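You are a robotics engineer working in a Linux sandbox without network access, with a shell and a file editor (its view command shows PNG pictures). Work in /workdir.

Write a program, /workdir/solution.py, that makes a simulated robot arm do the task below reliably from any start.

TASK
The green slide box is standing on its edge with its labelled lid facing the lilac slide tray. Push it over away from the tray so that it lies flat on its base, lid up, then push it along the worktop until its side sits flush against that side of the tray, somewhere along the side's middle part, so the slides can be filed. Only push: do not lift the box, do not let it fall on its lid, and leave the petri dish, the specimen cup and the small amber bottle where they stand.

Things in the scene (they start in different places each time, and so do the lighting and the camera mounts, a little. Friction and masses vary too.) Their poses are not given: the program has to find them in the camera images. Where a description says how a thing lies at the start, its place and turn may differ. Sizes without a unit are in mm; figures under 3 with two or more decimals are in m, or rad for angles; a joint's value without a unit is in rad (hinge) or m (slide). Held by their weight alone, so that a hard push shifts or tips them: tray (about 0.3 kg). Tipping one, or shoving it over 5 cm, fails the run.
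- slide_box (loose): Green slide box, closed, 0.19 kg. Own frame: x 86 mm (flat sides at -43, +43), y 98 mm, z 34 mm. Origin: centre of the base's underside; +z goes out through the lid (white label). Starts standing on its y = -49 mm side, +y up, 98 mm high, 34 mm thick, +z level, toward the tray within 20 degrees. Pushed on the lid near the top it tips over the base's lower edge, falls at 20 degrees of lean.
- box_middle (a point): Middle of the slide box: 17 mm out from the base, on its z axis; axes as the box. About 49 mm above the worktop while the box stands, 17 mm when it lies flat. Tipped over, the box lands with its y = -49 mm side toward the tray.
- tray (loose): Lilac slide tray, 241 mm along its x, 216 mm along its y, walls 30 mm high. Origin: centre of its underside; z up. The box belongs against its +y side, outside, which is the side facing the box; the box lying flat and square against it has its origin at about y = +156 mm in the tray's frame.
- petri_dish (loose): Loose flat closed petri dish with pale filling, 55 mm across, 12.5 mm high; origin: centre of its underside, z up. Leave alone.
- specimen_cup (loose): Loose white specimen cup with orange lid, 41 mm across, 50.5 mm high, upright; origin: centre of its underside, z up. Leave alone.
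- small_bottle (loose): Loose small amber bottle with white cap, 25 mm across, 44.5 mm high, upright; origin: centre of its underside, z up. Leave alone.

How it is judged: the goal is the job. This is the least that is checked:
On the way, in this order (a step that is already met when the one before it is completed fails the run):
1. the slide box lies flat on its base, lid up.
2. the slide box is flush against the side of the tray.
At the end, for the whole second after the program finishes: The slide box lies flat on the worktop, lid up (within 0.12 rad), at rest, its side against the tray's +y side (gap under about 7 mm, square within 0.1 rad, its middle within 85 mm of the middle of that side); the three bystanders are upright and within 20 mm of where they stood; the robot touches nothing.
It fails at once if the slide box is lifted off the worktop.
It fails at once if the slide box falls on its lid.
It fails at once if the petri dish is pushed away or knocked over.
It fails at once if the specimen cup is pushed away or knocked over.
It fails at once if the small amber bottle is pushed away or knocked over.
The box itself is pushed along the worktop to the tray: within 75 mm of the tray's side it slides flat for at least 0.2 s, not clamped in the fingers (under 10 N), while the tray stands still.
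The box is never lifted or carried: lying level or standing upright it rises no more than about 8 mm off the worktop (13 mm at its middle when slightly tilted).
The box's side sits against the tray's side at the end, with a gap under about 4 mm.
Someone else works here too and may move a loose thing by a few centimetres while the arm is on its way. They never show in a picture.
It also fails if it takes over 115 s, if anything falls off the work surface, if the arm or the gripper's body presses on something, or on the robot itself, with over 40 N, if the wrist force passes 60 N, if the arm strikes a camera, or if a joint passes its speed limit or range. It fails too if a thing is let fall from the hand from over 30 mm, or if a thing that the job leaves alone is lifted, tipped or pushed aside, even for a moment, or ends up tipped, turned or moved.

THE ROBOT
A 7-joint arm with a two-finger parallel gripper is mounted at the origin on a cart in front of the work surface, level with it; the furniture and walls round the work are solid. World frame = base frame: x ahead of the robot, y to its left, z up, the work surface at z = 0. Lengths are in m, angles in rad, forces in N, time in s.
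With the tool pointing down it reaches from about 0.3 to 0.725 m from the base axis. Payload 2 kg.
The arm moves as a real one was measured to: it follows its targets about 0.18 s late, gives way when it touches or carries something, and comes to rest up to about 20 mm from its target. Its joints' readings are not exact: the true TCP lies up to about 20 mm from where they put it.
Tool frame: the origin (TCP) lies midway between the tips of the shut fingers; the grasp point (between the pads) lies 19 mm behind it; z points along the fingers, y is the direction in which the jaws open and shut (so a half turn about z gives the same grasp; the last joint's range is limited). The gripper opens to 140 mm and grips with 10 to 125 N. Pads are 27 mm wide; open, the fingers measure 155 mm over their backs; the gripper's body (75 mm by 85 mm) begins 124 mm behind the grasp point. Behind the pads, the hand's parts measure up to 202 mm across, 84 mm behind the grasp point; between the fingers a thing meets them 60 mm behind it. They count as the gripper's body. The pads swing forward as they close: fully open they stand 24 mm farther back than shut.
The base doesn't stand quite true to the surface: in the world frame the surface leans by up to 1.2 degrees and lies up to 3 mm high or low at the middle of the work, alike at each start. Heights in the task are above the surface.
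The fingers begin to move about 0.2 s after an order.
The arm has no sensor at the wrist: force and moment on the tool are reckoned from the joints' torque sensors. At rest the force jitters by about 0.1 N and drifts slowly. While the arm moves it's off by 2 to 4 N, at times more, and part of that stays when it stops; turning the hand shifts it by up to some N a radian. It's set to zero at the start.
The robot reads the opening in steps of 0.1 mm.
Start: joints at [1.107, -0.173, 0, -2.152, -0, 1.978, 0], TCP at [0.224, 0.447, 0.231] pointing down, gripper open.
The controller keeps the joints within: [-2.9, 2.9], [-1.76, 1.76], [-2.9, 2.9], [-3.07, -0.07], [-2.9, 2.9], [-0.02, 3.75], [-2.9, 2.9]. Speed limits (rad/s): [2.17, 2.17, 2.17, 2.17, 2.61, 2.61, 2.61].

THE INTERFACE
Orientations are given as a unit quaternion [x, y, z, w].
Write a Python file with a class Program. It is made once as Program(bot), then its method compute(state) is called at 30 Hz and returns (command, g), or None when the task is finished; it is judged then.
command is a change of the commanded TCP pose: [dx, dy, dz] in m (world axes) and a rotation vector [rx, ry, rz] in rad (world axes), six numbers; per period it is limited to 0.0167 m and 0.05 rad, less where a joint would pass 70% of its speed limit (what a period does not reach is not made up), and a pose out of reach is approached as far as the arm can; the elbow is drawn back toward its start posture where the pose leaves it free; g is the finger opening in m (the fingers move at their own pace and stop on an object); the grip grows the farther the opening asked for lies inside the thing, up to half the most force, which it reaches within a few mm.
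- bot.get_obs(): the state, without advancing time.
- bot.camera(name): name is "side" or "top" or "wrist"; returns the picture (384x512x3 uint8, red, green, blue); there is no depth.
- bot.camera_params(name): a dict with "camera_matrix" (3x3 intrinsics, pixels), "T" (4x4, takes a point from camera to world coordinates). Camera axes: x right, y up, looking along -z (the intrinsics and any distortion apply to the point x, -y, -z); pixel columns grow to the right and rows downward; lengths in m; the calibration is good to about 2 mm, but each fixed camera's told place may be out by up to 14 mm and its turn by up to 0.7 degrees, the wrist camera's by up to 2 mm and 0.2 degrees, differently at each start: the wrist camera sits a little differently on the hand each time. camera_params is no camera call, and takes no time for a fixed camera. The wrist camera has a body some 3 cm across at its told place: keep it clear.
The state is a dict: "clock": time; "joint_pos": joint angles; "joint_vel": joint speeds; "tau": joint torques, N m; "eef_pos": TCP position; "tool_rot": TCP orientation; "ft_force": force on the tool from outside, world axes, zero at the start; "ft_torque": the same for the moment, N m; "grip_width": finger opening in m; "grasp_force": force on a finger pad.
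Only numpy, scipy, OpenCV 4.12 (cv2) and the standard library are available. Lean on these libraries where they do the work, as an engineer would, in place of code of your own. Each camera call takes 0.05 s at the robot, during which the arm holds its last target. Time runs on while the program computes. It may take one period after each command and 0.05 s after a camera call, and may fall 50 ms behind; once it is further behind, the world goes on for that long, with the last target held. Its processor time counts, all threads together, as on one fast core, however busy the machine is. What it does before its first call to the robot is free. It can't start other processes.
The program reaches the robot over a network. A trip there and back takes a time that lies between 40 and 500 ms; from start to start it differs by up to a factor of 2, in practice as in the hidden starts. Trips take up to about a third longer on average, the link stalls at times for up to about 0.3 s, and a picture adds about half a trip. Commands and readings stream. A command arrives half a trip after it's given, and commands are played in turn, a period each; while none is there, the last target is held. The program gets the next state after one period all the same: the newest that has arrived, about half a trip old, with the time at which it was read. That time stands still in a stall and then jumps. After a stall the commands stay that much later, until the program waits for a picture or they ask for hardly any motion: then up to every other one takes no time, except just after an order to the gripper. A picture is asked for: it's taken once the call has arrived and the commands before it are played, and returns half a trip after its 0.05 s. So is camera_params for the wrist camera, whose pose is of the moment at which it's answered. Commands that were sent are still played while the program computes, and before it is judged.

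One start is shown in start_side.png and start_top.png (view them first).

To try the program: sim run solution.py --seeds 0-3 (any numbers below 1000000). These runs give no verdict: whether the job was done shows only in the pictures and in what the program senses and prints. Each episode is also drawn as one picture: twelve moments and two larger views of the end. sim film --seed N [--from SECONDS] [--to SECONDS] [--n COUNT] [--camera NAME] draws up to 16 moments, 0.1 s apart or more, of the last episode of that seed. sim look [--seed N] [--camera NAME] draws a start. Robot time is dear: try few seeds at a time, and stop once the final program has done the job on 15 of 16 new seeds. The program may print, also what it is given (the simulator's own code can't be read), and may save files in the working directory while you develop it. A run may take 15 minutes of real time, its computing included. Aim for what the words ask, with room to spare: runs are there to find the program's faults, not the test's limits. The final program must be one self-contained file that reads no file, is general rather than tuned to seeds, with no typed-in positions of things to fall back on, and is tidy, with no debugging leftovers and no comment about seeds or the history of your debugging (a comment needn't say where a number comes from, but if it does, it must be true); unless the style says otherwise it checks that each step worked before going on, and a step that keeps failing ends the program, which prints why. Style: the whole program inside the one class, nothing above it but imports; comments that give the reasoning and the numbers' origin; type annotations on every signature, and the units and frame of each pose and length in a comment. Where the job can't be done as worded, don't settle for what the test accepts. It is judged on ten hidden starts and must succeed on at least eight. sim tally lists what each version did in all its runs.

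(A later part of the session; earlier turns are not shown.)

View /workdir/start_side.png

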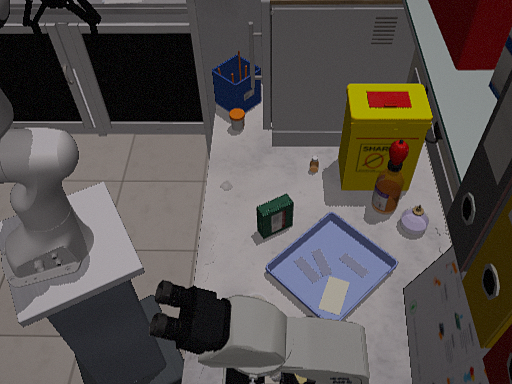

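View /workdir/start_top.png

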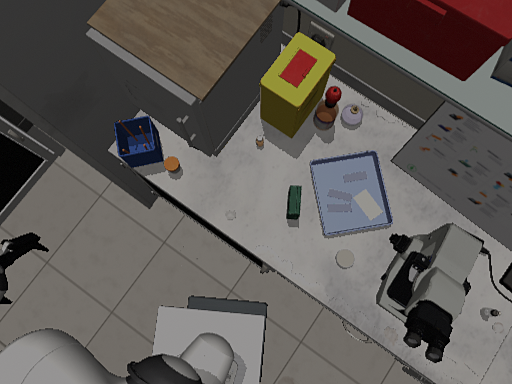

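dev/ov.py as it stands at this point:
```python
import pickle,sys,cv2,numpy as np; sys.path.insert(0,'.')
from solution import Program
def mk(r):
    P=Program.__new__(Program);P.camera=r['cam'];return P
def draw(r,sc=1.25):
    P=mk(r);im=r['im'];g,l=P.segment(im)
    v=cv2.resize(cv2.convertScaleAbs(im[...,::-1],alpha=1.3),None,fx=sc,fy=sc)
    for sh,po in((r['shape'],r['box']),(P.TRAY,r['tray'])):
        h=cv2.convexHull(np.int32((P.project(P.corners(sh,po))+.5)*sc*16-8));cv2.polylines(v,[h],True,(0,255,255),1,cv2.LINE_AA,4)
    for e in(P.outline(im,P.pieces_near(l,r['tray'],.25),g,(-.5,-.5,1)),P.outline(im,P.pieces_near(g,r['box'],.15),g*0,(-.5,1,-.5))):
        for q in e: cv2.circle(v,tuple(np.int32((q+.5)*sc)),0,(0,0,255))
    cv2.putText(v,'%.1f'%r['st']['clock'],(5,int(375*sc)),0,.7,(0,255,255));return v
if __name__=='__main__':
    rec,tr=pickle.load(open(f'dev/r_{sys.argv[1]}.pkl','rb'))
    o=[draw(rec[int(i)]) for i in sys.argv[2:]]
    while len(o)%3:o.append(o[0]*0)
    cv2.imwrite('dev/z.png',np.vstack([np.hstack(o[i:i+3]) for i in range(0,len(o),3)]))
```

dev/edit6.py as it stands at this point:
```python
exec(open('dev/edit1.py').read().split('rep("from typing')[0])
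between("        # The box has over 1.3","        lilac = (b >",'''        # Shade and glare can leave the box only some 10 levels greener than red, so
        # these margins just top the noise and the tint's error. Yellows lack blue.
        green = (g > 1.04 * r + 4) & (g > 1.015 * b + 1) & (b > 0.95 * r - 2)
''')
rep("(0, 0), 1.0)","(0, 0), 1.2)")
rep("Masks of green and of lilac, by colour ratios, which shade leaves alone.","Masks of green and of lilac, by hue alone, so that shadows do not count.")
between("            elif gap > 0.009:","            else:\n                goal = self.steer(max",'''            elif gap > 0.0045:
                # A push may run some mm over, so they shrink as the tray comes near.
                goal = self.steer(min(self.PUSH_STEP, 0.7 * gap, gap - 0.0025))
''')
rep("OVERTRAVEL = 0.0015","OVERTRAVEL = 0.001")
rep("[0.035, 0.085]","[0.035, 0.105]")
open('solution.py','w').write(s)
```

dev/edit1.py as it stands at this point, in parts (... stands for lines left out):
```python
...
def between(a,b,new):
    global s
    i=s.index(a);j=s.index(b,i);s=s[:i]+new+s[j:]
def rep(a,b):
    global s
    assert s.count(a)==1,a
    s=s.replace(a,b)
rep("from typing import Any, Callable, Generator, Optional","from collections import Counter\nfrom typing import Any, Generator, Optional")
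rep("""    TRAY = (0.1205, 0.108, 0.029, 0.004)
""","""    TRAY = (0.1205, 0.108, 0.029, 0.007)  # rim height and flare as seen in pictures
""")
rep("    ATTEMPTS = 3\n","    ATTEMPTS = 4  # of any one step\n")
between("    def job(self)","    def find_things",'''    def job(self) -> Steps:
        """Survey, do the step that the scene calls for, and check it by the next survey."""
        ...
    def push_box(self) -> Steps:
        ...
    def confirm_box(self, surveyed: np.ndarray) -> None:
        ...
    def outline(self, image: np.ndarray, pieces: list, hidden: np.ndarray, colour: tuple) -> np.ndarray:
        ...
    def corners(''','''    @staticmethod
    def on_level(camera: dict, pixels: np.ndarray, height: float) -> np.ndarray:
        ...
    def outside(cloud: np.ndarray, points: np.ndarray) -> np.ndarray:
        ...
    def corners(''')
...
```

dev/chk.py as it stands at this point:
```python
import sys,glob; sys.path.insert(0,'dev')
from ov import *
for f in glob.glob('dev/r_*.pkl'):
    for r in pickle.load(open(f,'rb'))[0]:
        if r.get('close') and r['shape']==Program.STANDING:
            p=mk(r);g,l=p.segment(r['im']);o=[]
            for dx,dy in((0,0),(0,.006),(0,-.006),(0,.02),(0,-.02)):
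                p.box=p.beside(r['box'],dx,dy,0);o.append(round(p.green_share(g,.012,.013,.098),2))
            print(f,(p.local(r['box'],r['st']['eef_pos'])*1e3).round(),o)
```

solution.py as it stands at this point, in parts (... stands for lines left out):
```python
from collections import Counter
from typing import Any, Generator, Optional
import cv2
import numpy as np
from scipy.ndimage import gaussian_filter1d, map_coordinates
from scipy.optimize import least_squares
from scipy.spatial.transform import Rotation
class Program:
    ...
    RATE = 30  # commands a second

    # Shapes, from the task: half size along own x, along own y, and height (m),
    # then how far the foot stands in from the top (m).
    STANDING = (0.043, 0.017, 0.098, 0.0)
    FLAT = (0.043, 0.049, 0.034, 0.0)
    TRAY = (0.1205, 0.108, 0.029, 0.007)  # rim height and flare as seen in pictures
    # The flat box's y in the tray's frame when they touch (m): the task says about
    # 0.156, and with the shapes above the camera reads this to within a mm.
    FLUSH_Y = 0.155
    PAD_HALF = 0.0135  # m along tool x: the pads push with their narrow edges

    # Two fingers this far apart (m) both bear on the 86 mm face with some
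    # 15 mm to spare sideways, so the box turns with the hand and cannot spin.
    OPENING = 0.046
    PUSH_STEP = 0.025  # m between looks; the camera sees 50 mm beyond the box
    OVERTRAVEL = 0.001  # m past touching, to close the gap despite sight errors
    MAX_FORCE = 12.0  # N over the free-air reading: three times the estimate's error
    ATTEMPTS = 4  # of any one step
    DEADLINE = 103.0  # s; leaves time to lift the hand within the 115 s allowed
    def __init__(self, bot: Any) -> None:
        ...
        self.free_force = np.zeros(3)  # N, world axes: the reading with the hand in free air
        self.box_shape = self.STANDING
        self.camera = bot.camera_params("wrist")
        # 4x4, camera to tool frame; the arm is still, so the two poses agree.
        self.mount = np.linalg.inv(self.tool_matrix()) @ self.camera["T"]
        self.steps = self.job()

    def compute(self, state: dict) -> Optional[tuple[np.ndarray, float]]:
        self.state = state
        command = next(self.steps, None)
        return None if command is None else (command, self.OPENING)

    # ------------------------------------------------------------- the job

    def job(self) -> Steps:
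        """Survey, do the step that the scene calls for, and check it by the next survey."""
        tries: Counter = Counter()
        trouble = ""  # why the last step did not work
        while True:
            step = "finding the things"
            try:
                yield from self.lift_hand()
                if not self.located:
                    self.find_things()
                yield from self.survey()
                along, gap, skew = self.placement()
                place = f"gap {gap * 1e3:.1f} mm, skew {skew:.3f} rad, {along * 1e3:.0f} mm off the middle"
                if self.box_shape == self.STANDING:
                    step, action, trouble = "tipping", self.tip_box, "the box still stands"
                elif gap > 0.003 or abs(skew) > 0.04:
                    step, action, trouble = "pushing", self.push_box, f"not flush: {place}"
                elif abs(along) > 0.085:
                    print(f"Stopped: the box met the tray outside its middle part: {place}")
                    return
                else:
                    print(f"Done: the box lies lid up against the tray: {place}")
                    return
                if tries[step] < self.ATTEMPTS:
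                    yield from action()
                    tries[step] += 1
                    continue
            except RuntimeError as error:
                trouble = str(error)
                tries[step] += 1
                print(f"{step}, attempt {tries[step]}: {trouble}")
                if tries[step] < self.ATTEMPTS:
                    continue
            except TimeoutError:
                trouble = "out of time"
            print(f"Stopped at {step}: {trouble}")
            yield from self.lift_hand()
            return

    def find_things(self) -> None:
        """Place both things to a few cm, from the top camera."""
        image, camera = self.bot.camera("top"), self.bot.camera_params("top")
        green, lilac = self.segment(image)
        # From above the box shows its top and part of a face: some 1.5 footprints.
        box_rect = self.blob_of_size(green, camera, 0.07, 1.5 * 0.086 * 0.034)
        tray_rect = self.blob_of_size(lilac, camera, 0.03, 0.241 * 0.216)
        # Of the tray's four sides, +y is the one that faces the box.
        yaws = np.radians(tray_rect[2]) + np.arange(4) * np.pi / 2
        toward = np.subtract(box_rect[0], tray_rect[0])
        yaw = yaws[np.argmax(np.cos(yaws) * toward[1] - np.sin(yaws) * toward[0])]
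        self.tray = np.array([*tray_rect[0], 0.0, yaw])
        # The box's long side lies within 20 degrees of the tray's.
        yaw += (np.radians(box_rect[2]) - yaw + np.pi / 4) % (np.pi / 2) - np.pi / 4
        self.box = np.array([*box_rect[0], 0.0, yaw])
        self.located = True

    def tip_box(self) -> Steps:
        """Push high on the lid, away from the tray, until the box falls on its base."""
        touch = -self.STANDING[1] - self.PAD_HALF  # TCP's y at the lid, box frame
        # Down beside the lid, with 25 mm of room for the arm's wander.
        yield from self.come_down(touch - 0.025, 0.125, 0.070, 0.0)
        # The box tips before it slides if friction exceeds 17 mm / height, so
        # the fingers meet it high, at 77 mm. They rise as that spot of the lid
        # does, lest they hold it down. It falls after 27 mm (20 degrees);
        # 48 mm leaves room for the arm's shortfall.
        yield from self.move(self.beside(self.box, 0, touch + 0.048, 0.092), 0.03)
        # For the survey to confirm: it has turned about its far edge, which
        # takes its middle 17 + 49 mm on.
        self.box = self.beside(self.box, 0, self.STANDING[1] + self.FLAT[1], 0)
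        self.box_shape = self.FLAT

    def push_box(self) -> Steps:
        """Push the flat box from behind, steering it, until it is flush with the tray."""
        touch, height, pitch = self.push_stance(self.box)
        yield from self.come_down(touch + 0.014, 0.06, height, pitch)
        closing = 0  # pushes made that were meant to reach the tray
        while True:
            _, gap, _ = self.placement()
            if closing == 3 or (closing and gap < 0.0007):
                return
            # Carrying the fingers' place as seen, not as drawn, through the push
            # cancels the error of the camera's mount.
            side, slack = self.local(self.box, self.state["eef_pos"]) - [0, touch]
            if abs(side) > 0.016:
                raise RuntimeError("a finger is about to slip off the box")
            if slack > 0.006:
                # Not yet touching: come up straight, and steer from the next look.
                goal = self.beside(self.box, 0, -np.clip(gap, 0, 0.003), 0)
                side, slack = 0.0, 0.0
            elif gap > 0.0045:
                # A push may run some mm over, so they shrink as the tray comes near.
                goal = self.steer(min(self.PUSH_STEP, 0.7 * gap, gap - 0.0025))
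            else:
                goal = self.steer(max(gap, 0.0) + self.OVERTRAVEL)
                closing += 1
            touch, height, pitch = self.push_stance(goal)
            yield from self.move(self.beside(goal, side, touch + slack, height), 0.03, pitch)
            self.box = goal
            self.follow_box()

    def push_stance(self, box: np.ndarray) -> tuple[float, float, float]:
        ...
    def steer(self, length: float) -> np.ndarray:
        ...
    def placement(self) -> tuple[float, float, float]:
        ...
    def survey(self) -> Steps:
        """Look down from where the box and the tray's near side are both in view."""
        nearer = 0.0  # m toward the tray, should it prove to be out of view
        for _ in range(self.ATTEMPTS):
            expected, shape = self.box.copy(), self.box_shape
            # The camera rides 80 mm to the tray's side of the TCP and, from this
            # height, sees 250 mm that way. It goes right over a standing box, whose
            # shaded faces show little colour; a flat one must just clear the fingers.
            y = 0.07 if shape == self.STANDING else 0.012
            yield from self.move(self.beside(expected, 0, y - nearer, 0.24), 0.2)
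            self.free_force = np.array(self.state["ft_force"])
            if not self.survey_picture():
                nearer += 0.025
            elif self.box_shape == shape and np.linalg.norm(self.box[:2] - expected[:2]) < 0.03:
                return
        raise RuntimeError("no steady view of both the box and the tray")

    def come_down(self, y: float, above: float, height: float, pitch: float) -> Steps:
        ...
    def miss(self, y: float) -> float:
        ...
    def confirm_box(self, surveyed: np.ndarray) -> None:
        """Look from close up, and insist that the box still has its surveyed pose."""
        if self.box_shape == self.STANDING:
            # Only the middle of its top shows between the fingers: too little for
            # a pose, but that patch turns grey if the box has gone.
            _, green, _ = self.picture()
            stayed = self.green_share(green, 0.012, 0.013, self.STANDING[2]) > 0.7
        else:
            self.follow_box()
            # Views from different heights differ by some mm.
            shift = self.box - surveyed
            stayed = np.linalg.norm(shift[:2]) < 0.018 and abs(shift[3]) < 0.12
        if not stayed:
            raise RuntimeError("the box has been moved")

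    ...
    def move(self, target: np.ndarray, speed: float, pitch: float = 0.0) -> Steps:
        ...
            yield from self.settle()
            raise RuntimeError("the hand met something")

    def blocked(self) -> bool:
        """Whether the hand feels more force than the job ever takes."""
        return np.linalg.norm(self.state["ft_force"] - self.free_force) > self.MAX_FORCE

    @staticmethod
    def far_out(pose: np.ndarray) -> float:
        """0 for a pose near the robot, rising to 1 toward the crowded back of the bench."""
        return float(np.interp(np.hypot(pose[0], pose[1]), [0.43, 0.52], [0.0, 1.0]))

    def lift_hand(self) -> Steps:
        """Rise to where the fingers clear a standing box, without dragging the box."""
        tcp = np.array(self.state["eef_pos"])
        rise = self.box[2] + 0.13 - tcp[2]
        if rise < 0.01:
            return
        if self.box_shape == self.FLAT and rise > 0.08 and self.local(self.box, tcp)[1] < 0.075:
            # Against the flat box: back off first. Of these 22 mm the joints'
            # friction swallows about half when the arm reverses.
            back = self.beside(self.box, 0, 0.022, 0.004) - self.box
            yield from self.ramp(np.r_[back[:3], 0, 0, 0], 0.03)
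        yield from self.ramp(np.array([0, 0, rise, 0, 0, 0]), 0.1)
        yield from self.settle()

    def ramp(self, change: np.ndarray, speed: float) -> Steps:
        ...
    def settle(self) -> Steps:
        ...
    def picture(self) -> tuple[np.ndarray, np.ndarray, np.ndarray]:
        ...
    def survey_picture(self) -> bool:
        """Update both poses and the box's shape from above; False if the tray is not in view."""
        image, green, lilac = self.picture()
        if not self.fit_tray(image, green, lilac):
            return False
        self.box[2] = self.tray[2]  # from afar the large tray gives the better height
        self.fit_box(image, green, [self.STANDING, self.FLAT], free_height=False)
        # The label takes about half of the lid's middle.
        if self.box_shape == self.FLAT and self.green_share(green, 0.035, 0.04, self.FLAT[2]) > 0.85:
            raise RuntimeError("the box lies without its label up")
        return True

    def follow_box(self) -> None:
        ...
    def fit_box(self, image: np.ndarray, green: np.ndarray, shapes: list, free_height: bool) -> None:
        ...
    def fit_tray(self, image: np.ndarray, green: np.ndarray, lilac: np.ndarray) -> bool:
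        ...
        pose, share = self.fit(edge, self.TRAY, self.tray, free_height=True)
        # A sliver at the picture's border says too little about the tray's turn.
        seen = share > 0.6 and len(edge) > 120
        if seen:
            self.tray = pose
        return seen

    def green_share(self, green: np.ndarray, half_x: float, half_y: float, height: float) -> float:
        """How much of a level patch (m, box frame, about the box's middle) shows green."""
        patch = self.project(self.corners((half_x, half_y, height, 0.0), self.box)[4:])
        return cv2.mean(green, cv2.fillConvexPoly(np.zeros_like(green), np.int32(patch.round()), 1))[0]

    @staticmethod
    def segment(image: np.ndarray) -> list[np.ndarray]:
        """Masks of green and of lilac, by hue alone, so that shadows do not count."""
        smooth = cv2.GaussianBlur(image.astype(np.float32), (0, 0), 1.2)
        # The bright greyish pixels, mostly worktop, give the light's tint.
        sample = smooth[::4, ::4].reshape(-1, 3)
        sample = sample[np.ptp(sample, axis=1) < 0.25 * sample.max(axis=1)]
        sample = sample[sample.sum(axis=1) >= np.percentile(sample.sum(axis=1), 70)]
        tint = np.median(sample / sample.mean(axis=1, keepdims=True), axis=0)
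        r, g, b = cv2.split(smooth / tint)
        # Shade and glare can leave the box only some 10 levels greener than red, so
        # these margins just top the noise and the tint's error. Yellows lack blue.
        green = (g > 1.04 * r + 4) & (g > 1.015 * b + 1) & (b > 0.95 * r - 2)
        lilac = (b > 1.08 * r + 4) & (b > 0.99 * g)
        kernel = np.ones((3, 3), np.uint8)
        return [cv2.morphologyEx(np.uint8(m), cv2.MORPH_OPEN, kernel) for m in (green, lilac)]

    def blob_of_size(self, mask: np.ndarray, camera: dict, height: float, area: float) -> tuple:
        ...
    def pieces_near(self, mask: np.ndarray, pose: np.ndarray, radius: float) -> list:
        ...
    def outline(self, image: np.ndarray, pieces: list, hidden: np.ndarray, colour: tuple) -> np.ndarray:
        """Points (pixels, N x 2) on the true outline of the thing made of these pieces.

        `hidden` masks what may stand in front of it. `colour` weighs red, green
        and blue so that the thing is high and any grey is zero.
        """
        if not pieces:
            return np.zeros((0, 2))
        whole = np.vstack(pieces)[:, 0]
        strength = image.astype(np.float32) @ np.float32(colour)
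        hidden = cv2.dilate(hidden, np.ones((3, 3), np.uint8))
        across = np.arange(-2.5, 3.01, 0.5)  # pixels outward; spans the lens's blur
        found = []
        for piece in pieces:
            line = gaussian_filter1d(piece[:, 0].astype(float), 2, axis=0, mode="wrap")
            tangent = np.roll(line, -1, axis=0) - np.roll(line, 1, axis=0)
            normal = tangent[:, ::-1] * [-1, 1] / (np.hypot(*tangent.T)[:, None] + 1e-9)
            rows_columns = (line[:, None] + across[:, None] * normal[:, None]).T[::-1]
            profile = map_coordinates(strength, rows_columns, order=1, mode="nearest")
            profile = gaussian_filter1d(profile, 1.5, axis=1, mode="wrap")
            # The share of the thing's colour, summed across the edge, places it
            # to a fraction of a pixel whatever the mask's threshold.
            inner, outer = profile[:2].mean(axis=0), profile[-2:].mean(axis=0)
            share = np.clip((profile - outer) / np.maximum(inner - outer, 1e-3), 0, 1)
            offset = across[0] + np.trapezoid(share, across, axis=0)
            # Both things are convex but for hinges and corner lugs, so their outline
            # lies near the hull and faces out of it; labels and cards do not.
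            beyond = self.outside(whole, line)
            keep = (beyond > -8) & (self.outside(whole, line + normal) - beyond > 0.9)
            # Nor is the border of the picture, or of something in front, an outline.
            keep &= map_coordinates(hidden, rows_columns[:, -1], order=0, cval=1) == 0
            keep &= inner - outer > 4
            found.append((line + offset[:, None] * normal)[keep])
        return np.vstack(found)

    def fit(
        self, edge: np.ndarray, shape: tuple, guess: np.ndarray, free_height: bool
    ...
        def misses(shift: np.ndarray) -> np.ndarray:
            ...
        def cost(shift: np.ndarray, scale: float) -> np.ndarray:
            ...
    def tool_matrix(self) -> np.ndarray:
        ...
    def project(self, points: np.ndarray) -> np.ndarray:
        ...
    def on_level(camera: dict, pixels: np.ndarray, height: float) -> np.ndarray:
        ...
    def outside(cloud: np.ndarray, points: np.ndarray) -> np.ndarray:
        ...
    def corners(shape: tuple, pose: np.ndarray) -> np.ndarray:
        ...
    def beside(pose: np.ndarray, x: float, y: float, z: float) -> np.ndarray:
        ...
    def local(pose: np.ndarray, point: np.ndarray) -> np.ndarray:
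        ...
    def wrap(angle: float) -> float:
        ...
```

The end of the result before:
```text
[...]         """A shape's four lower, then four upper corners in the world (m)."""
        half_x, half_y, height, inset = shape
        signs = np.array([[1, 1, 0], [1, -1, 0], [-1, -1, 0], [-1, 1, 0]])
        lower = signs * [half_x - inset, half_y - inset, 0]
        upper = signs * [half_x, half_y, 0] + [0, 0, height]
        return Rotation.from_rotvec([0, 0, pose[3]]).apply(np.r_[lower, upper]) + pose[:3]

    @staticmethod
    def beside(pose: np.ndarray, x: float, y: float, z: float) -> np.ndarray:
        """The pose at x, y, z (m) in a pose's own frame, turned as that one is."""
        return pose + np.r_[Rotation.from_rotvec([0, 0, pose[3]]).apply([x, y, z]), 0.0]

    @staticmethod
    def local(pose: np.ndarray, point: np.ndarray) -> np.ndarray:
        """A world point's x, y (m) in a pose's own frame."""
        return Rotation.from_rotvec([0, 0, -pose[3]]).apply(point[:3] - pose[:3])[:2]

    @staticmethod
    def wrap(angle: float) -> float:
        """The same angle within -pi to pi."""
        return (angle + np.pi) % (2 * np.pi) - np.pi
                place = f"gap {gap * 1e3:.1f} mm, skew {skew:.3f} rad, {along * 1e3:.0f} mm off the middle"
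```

```bash
cd /workdir; cat > dev/edit7.py <<'E'
exec(open('dev/edit1.py').read().split('rep("from typing')[0])
between("    def job(self)","    def find_things",'''    def job(self) -> Steps:
        """Survey, do the step that the scene calls for, and check it by the next survey."""
        tries: Counter = Counter()
        while True:
            step = "looking"
            try:
                yield from self.lift_hand()
                if not self.located:
                    self.find_things()
                yield from self.survey()
                along, gap, skew = self.placement()  # m, m, rad; tray frame
                place = f"gap {gap * 1e3:.1f} mm, skew {skew:.3f} rad, {along * 1e3:.0f} mm along"
                if self.box_shape == self.STANDING:
                    step, action, reason = "tipping", self.tip_box, "the box still stands"
                elif gap > 0.003 or abs(skew) > 0.04:
                    step, action, reason = "pushing", self.push_box, f"not flush: {place}"
                elif abs(along) > 0.085:
                    reason = f"the box is flush, but not with the side's middle part: {place}"
                    break
                else:
                    print(f"Done: the box lies lid up against the tray: {place}")
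                    return
                if tries[step] == self.ATTEMPTS:
                    break
                yield from action()
                tries[step] += 1
            except RuntimeError as error:
                reason = str(error)
                tries[step] += 1
                print(f"Attempt {tries[step]} at {step}: {reason}")
                if tries[step] == self.ATTEMPTS:
                    break
            except TimeoutError:
                reason = "out of time"
                break
        print(f"Stopped while {step}: {reason}")
        yield from self.lift_hand()

''')
between("            # Only the middle of its top","        else:\n            self.follow_box()",'''            # Only the middle of its top shows between the fingers: too little for a
            # pose, but enough to see that the green still ends at its far edge.
            _, green, _ = self.picture()
            top = self.beside(self.box, 0, 0, self.STANDING[2])
            beyond = self.beside(top, 0, self.STANDING[1] + 0.011, 0)
            stayed = self.green_share(green, top, 0.012, 0.013) > 0.7
            stayed &= self.green_share(green, beyond, 0.012, 0.005) < 0.4
''')
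between("    def green_share","    @staticmethod\n    def segment",'''    def green_share(self, green: np.ndarray, pose: np.ndarray, half_x: float, half_y: float) -> float:
        """How much of a level patch about a pose (half sizes in m, its frame) shows green."""
        patch = self.project(self.corners((half_x, half_y, 0.0, 0.0), pose)[:4])
        return cv2.mean(green, cv2.fillConvexPoly(np.zeros_like(green), np.int32(patch.round()), 1))[0]

''')
rep("""        if self.box_shape == self.FLAT and self.green_share(green, 0.035, 0.04, self.FLAT[2]) > 0.85:
""","""        lid = self.beside(self.box, 0, 0, self.FLAT[2])
        if self.box_shape == self.FLAT and self.green_share(green, lid, 0.035, 0.04) > 0.85:
""")
rep("whole = np.vstack(pieces)[:, 0]","whole = np.unique(np.vstack(pieces)[:, 0], axis=0)")
rep("""the task says about
    # 0.156, and with the shapes above the camera reads this to within a mm.""","""the task says about
    # 0.156; fitting the shapes above to pictures of them touching gives 1 mm less.""")
rep("by hue alone, so that shadows do not count.","by comparing channels, so that shadows matter little.")
rep("""    def compute(self, state: dict) -> Optional[tuple[np.ndarray, float]]:
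""","""    def compute(self, state: dict) -> Optional[tuple[np.ndarray, float]]:
        \"\"\"The next change of the TCP's pose (m, rad; world axes) and the opening (m).\"\"\"
""")
rep("""        # From above the box shows its top and part of a face: some 1.5 footprints.
""","""        # From above the box shows its top and part of a face: some 1.5 footprints,
        # about 0.07 m over the worktop. The tray shows its rim, at 0.03 m.
""")
rep("""        # Down beside the lid, with 25 mm of room for the arm's wander.
""","""        # Down beside the lid, with 25 mm of room for the arm's wander. Heights are
        # in m, box frame: 0.125 clears the box, 0.07 clears the tray's wall.
""")
rep("""        yield from self.come_down(touch + 0.014, 0.06, height, pitch)
""","""        # Down 14 mm behind the box, from 0.06 m (box frame), which clears its lid.
        yield from self.come_down(touch + 0.014, 0.06, height, pitch)
""")
rep("""            # Carrying the fingers' place as seen, not as drawn, through the push
            # cancels the error of the camera's mount.
""","""            # Carrying the fingers' place (m, box frame) as seen, not as drawn,
            # through the push cancels the error of the camera's mount.
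""")
rep("""            # The camera rides 80 mm to the tray's side of the TCP and, from this
            # height, sees 250 mm that way. It goes right over a standing box, whose
            # shaded faces show little colour; a flat one must just clear the fingers.
            y = 0.07 if shape == self.STANDING else 0.012
""","""            # The camera rides 80 mm to the tray's side of the TCP and, with that
            # 0.24 m up, sees 250 mm that way. It goes right over a standing box, whose
            # shaded faces show little colour; a flat one must just clear the fingers.
            y = 0.07 if shape == self.STANDING else 0.012  # m, box frame
""")
rep("""        rise = self.box[2] + 0.13 - tcp[2]
""","""        rise = self.box[2] + 0.13 - tcp[2]  # m, world z
""")
rep('''"""0 for a pose near the robot, rising to 1 toward the crowded back of the bench."""''','''"""From 0 to 1 as a pose's distance from the base axis (m) nears the bench's back."""''')
open('solution.py','w').write(s)
E
python3 dev/edit7.py
cat > dev/chk3.py <<'E'
import sys,glob; sys.path.insert(0,'dev')
from ov import *
for f in glob.glob('dev/r_*.pkl'):
    for r in pickle.load(open(f,'rb'))[0]:
        if r.get('kind')=='k':
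            p=mk(r);g,l=p.segment(r['im']);o=[]
            for dy in(0,-.003,-.015,.018):
                top=p.beside(r['box'],0,dy,.098);o.append('%.2f/%.2f'%(p.green_share(g,top,.012,.013),p.green_share(g,p.beside(top,0,.028,0),.012,.005)))
            print(f,'%.1f'%r['st']['clock'],o)
E
python3 dev/chk3.py; python3 -m pyflakes solution.py 2>/dev/null; awk 'length>104' solution.py
```

```text
dev/r_207354.pkl 8.6 ['1.00/0.00', '1.00/0.00', '0.77/0.77', '0.43/0.00']
dev/r_207354.pkl 11.7 ['0.97/0.00', '0.99/0.00', '0.81/0.68', '0.40/0.00']
dev/r_198577.pkl 7.8 ['1.00/0.00', '1.00/0.00', '0.80/0.75', '0.45/0.00']
dev/r_198577.pkl 10.3 ['1.00/0.00', '1.00/0.00', '0.83/0.82', '0.45/0.00']
dev/r_226246.pkl 8.5 ['0.85/1.00', '0.82/1.00', '0.70/1.00', '1.00/0.18']
dev/r_226246.pkl 11.2 ['0.85/0.72', '0.83/0.75', '0.70/0.92', '0.85/0.00']
dev/r_226246.pkl 25.1 ['1.00/0.00', '1.00/0.00', '0.79/0.79', '0.44/0.00']
dev/r_226246.pkl 27.9 ['0.99/0.00', '1.00/0.00', '0.84/0.83', '0.45/0.00']
dev/r_237883.pkl 9.3 ['1.00/0.00', '1.00/0.00', '0.73/0.92', '0.49/0.00']
dev/r_237883.pkl 11.9 ['0.94/0.00', '0.97/0.00', '0.79/0.73', '0.40/0.00']
dev/r_213386.pkl 7.8 ['0.18/0.00', '0.30/0.00', '0.74/0.00', '0.00/0.00']
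dev/r_213386.pkl 16.0 ['1.00/0.00', '1.00/0.00', '0.81/0.69', '0.42/0.00']
dev/r_213386.pkl 18.7 ['0.99/0.00', '1.00/0.00', '0.84/0.75', '0.42/0.00']
dev/r_200446.pkl 8.7 ['1.00/0.00', '1.00/0.00', '0.69/0.99', '0.53/0.00']
dev/r_200446.pkl 11.2 ['1.00/0.00', '1.00/0.00', '0.76/0.92', '0.51/0.00']
dev/r_240244.pkl 8.8 ['1.00/0.00', '1.00/0.00', '0.78/0.86', '0.48/0.00']
dev/r_240244.pkl 11.4 ['0.96/0.00', '0.98/0.00', '0.82/0.75', '0.41/0.00']
dev/r_214878.pkl 11.2 ['1.00/0.00', '1.00/0.00', '0.80/0.64', '0.38/0.00']
dev/r_214878.pkl 14.3 ['0.97/0.00', '0.99/0.00', '0.86/0.60', '0.37/0.00']
dev/r_215593.pkl 8.5 ['1.00/0.00', '1.00/0.00', '0.69/0.86', '0.47/0.00']
dev/r_215593.pkl 11.3 ['1.00/0.00', '1.00/0.00', '0.77/0.88', '0.49/0.00']
```

```bash
cd /workdir; sim run solution.py --seeds 200-207
```

```text
seed 200: ran (51.53 s, 0.3 s of it while the program computed)
  peaks (forces smoothed over 0.04 s; joint_speed as a share of its limit): {'wrist_N': 2.35, 'joint_speed': 0.34}
  printed:
    Done: the box lies lid up against the tray: gap 0.8 mm, skew 0.001 rad, -4 mm along
seed 201: ran (45.98 s, 0.36 s of it while the program computed)
  peaks (forces smoothed over 0.04 s; joint_speed as a share of its limit): {'wrist_N': 2.53, 'joint_speed': 0.38}
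  printed:
    Done: the box lies lid up against the tray: gap 0.5 mm, skew -0.001 rad, -7 mm along
seed 202: ran (52.52 s, 0.37 s of it while the program computed)
  peaks (forces smoothed over 0.04 s; joint_speed as a share of its limit): {'wrist_N': 2.63, 'joint_speed': 0.43}
  printed:
    Done: the box lies lid up against the tray: gap 0.5 mm, skew -0.002 rad, -19 mm along
seed 203: ran (50.79 s, 0.49 s of it while the program computed)
  peaks (forces smoothed over 0.04 s; joint_speed as a share of its limit): {'wrist_N': 2.49, 'joint_speed': 0.37}
  printed:
    Done: the box lies lid up against the tray: gap -1.7 mm, skew 0.003 rad, -12 mm along
seed 204: ran (47.95 s, 0.23 s of it while the program computed)
  peaks (forces smoothed over 0.04 s; joint_speed as a share of its limit): {'wrist_N': 2.32, 'joint_speed': 0.31}
  printed:
    Done: the box lies lid up against the tray: gap 0.8 mm, skew -0.003 rad, -25 mm along
seed 205: ran (45.72 s, 0.18 s of it while the program computed)
  peaks (forces smoothed over 0.04 s; joint_speed as a share of its limit): {'wrist_N': 2.4, 'joint_speed': 0.37}
  printed:
    Done: the box lies lid up against the tray: gap 0.5 mm, skew -0.000 rad, -11 mm along
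seed 206: ran (44.74 s, 0.36 s of it while the program computed)
  peaks (forces smoothed over 0.04 s; joint_speed as a share of its limit): {'wrist_N': 2.45, 'joint_speed': 0.39}
  printed:
    Done: the box lies lid up against the tray: gap 0.9 mm, skew -0.001 rad, -1 mm along
seed 207: ran (45.61 s, 0.29 s of it while the program computed)
  peaks (forces smoothed over 0.04 s; joint_speed as a share of its limit): {'wrist_N': 2.59, 'joint_speed': 0.34}
  printed:
    Done: the box lies lid up against the tray: gap 0.7 mm, skew -0.000 rad, 1 mm along
seed 200 drawn, picture: /workdir/pics/film_25_200.png
seed 201 drawn, picture: /workdir/pics/film_25_201.png
seed 202 drawn, picture: /workdir/pics/film_25_202.png
seed 203 drawn, picture: /workdir/pics/film_25_203.png
seed 204 drawn, picture: /workdir/pics/film_25_204.png
seed 205 drawn, picture: /workdir/pics/film_25_205.png
seed 206 drawn, picture: /workdir/pics/film_25_206.png
seed 207 drawn, picture: /workdir/pics/film_25_207.png
8 run
```

```bash
cd /workdir; cat > dev/ends.py <<'E'
import cv2,numpy as np,sys,glob
o=[]
for s in sys.argv[1:]:
    im=cv2.imread(sorted(glob.glob(f'pics/film_*_{s}.png'))[-1]);a=np.hstack([cv2.resize(im[:225,:300],(400,300)),cv2.resize(im[450:675,900:],(400,300))])
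    w=im[675:975,100:500].copy();cv2.putText(w,s,(5,290),0,.8,(0,255,255),2)
    o.append(np.hstack([a[:,130:370],a[:,530:770],w]))
cv2.imwrite('dev/z.png',np.vstack([np.hstack(o[i:i+2]) for i in range(0,len(o),2)]))
E
python3 dev/ends.py 200 201 202 203 204 205 206 207; sim film --seed 203 --from 12 --to 16.5 --n 12 --camera side
```

View /workdir/dev/z.png

```text
picture: /workdir/pics/part_2_203.png
```

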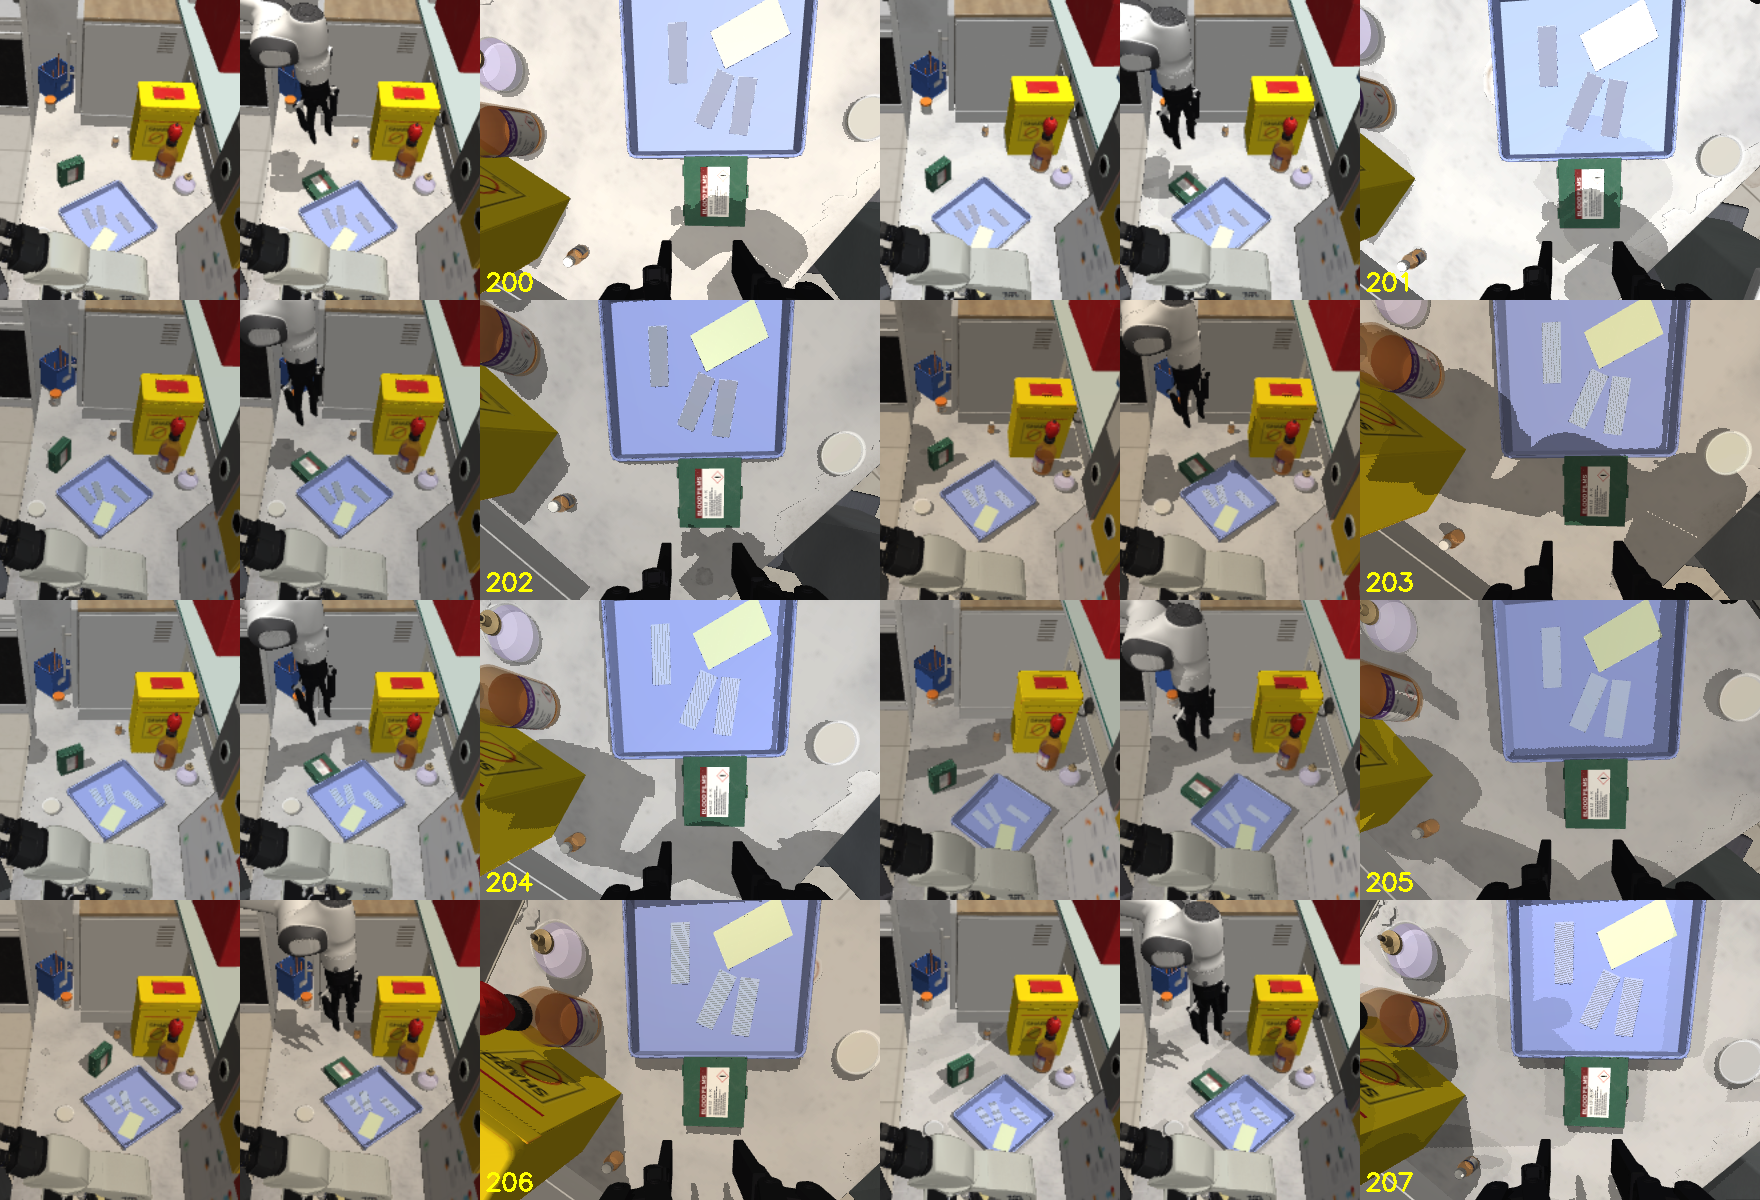

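View /workdir/pics/part_2_203.png

```bash
cd /workdir; sim run solution.py --seeds 208-215 | grep -v drawn; python3 dev/ends.py 208 209 210 211 212 213 214 215
```

View /workdir/dev/z.png

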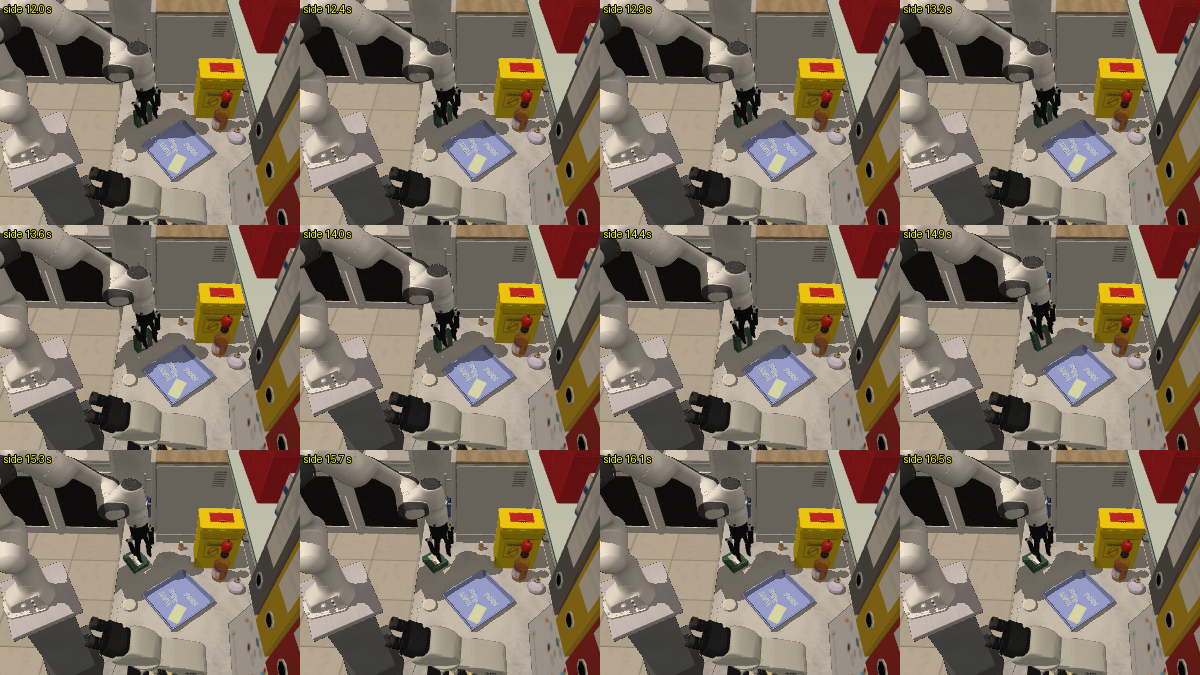

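```text
seed 208: ran (47.71 s, 0.12 s of it while the program computed)
  peaks (forces smoothed over 0.04 s; joint_speed as a share of its limit): {'wrist_N': 2.69, 'joint_speed': 0.43}
  printed:
    Done: the box lies lid up against the tray: gap 0.5 mm, skew -0.004 rad, 1 mm along
seed 209: ran (44.55 s, 0.23 s of it while the program computed)
  peaks (forces smoothed over 0.04 s; joint_speed as a share of its limit): {'wrist_N': 2.72, 'joint_speed': 0.36}
  printed:
    Done: the box lies lid up against the tray: gap 1.4 mm, skew -0.024 rad, -21 mm along
seed 210: ran (44.48 s, 0.23 s of it while the program computed)
  peaks (forces smoothed over 0.04 s; joint_speed as a share of its limit): {'wrist_N': 2.64, 'joint_speed': 0.37}
  printed:
    Done: the box lies lid up against the tray: gap 0.5 mm, skew -0.003 rad, -22 mm along
seed 211: ran (47.84 s, 0.23 s of it while the program computed)
  peaks (forces smoothed over 0.04 s; joint_speed as a share of its limit): {'wrist_N': 2.78, 'joint_speed': 0.4}
  printed:
    Done: the box lies lid up against the tray: gap 1.0 mm, skew -0.002 rad, -14 mm along
seed 212: ran (43.91 s, 0.38 s of it while the program computed)
  peaks (forces smoothed over 0.04 s; joint_speed as a share of its limit): {'wrist_N': 2.39, 'joint_speed': 0.39}
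  printed:
    Done: the box lies lid up against the tray: gap 0.8 mm, skew -0.009 rad, -25 mm along
seed 213: ran (46.98 s, 0.62 s of it while the program computed)
  peaks (forces smoothed over 0.04 s; joint_speed as a share of its limit): {'wrist_N': 2.74, 'joint_speed': 0.32}
  printed:
    Done: the box lies lid up against the tray: gap 1.0 mm, skew -0.018 rad, -11 mm along
seed 214: ran (50.84 s, 0.29 s of it while the program computed)
  peaks (forces smoothed over 0.04 s; joint_speed as a share of its limit): {'wrist_N': 2.68, 'joint_speed': 0.34}
  printed:
    Done: the box lies lid up against the tray: gap 0.6 mm, skew -0.002 rad, -9 mm along
seed 215: ran (49.98 s, 0.34 s of it while the program computed)
  peaks (forces smoothed over 0.04 s; joint_speed as a share of its limit): {'wrist_N': 2.31, 'joint_speed': 0.39}
  printed:
    Done: the box lies lid up against the tray: gap 0.5 mm, skew -0.004 rad, -3 mm along
8 run
```

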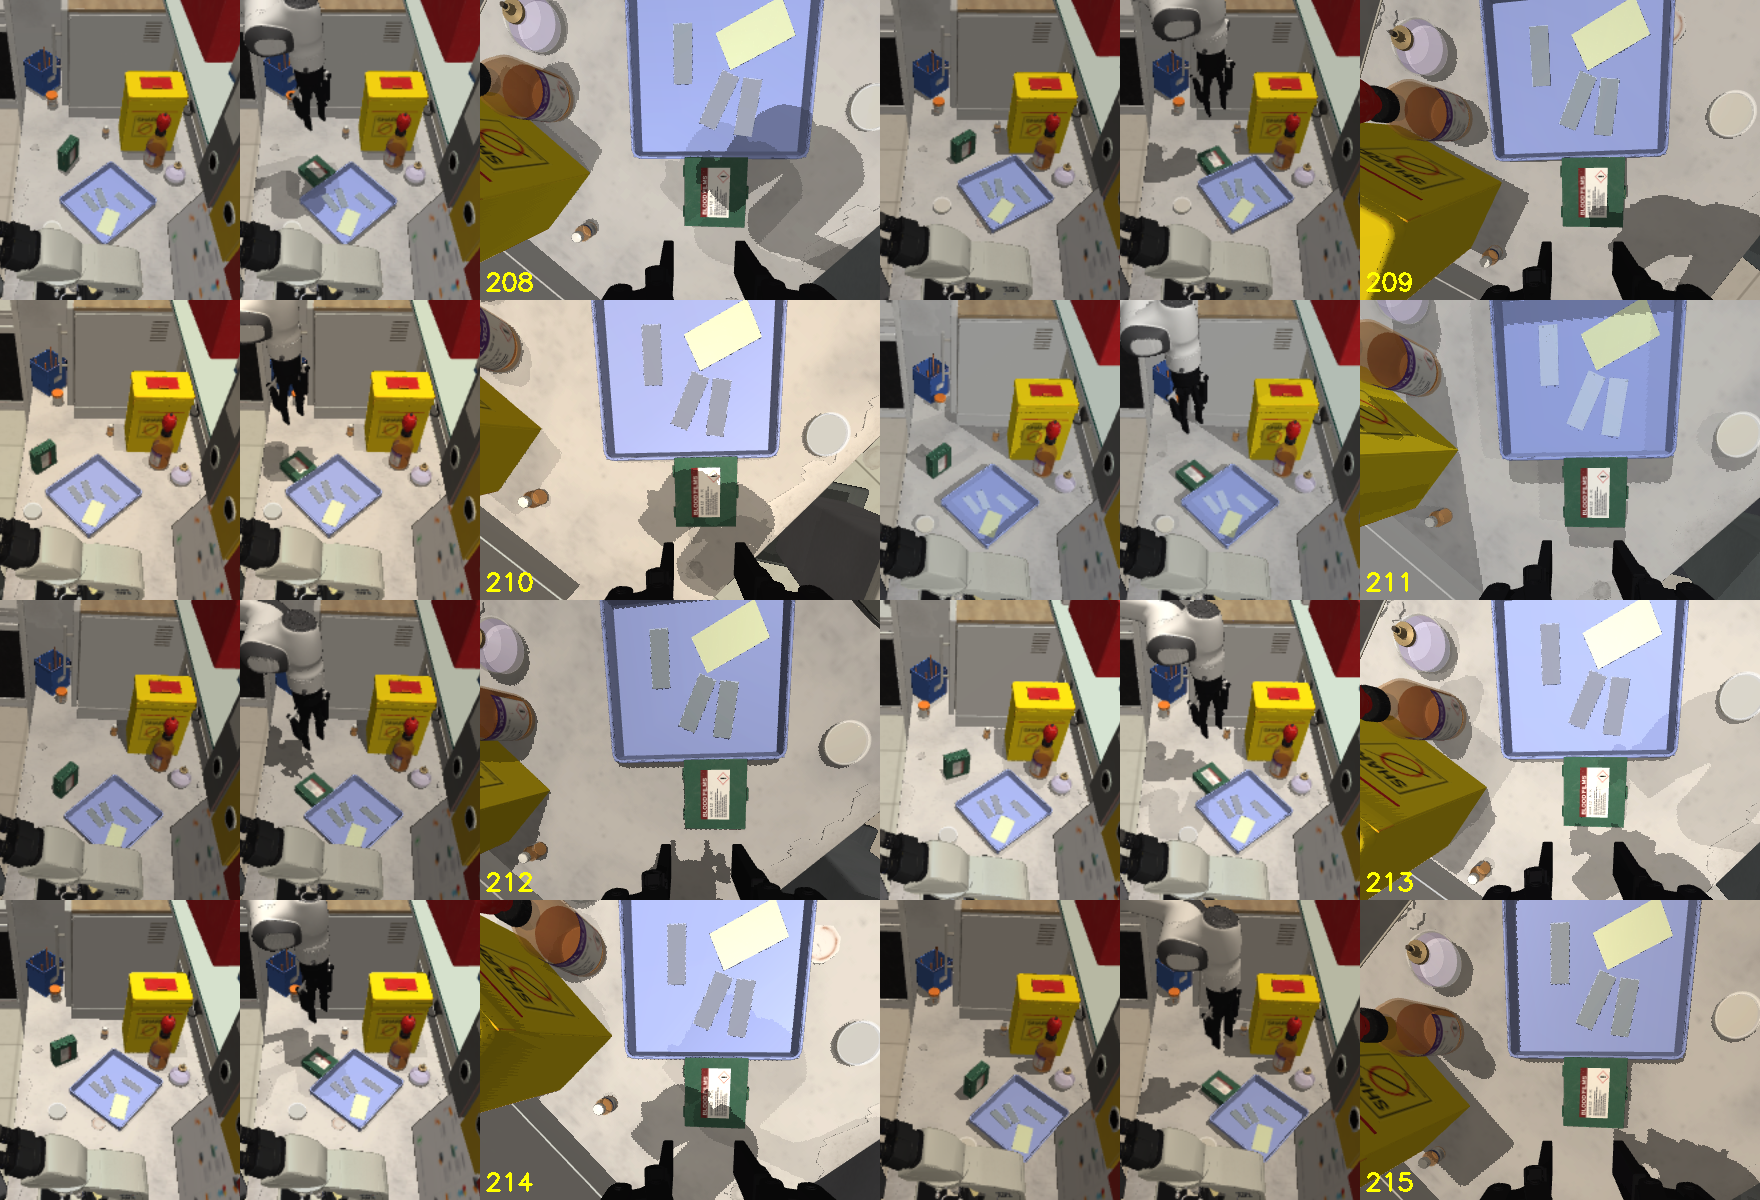

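```bash
cd /workdir; for s in $(seq 200 215); do f=$(sim film --seed $s --from 0 --to 60 --n 4 --camera side | awk '/picture/{print $2}'); cp $f dev/f$s.png; done
python3 - <<'E'
import cv2,numpy as np
for s in range(200,216):
    im=cv2.imread(f'/workdir/dev/f{s}.png').astype('f4');a,b=im[:450,:600],im[450:,600:]
    f=lambda x:cv2.GaussianBlur(np.clip((np.log(x[...,0]+5)-np.log(x[...,2]+5))*8-.3,0,1),(0,0),1.5)
    A,B=f(a),f(b);n,l,st,c=cv2.connectedComponentsWithStats(np.uint8(A[180:]>.5));x,y,w,h,_=st[1+st[1:,4].argmax()];y+=180
    sl=np.s_[y-8:y+h+8,x+w//2:x+w+8]
    W=cv2.findTransformECC(A[sl].copy(),B[sl].copy(),np.eye(2,3,dtype='f4'),cv2.MOTION_TRANSLATION)[1]
    print(s,'tray shift ~%.1f mm'%(np.hypot(*W[:,2])*2.2))
E
sim tally | tail -30; head -12 solution.py; grep -n -i "seed\|debug\|open(" solution.py
```

```text
200 tray shift ~0.0 mm
201 tray shift ~0.6 mm
202 tray shift ~0.4 mm
203 tray shift ~0.2 mm
204 tray shift ~1.0 mm
205 tray shift ~0.2 mm
206 tray shift ~0.8 mm
207 tray shift ~2.4 mm
208 tray shift ~1.6 mm
209 tray shift ~0.2 mm
210 tray shift ~0.1 mm
211 tray shift ~0.0 mm
212 tray shift ~0.0 mm
213 tray shift ~0.8 mm
214 tray shift ~1.7 mm
215 tray shift ~0.8 mm
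version 1, dev/p0.py: 1 runs, on seeds 0; peak wrist force 0 N, highest fall 0 mm, largest shift of a thing to be left alone 0 mm
version 2, dev/p1.py: 2 runs, on seeds 0,3; peak wrist force 2 N, highest fall 0 mm, largest shift of a thing to be left alone 0 mm
version 3, dev/d.py: 2 runs, on seeds 0,24; peak wrist force 11 N, highest fall 13 mm, largest shift of a thing to be left alone 0 mm
version 4, dev/d.py: 3 runs, on seeds 15,20,40; peak wrist force 37 N, highest fall 13 mm, largest shift of a thing to be left alone 0 mm
version 5, dev/d.py: 3 runs, on seeds 15,20,40; peak wrist force 3 N, highest fall 15 mm, largest shift of a thing to be left alone 0 mm
version 6, dev/d.py: 4 runs, on seeds 100-103; peak wrist force 4 N, highest fall 15 mm, largest shift of a thing to be left alone 0 mm
version 7, dev/d.py: 2 runs, on seeds 7,23; peak wrist force 3 N, highest fall 13 mm, largest shift of a thing to be left alone 0 mm
version 8, solution.py as it stands: 16 runs, on seeds 200-215; peak wrist force 3 N, highest fall 15 mm, largest shift of a thing to be left alone 0 mm
from collections import Counter
from typing import Any, Generator, Optional

import cv2
import numpy as np
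from scipy.ndimage import gaussian_filter1d, map_coordinates
from scipy.optimize import least_squares
from scipy.spatial.transform import Rotation


class Program:
    """Tip the slide box onto its base, then push it flush against the tray.
```

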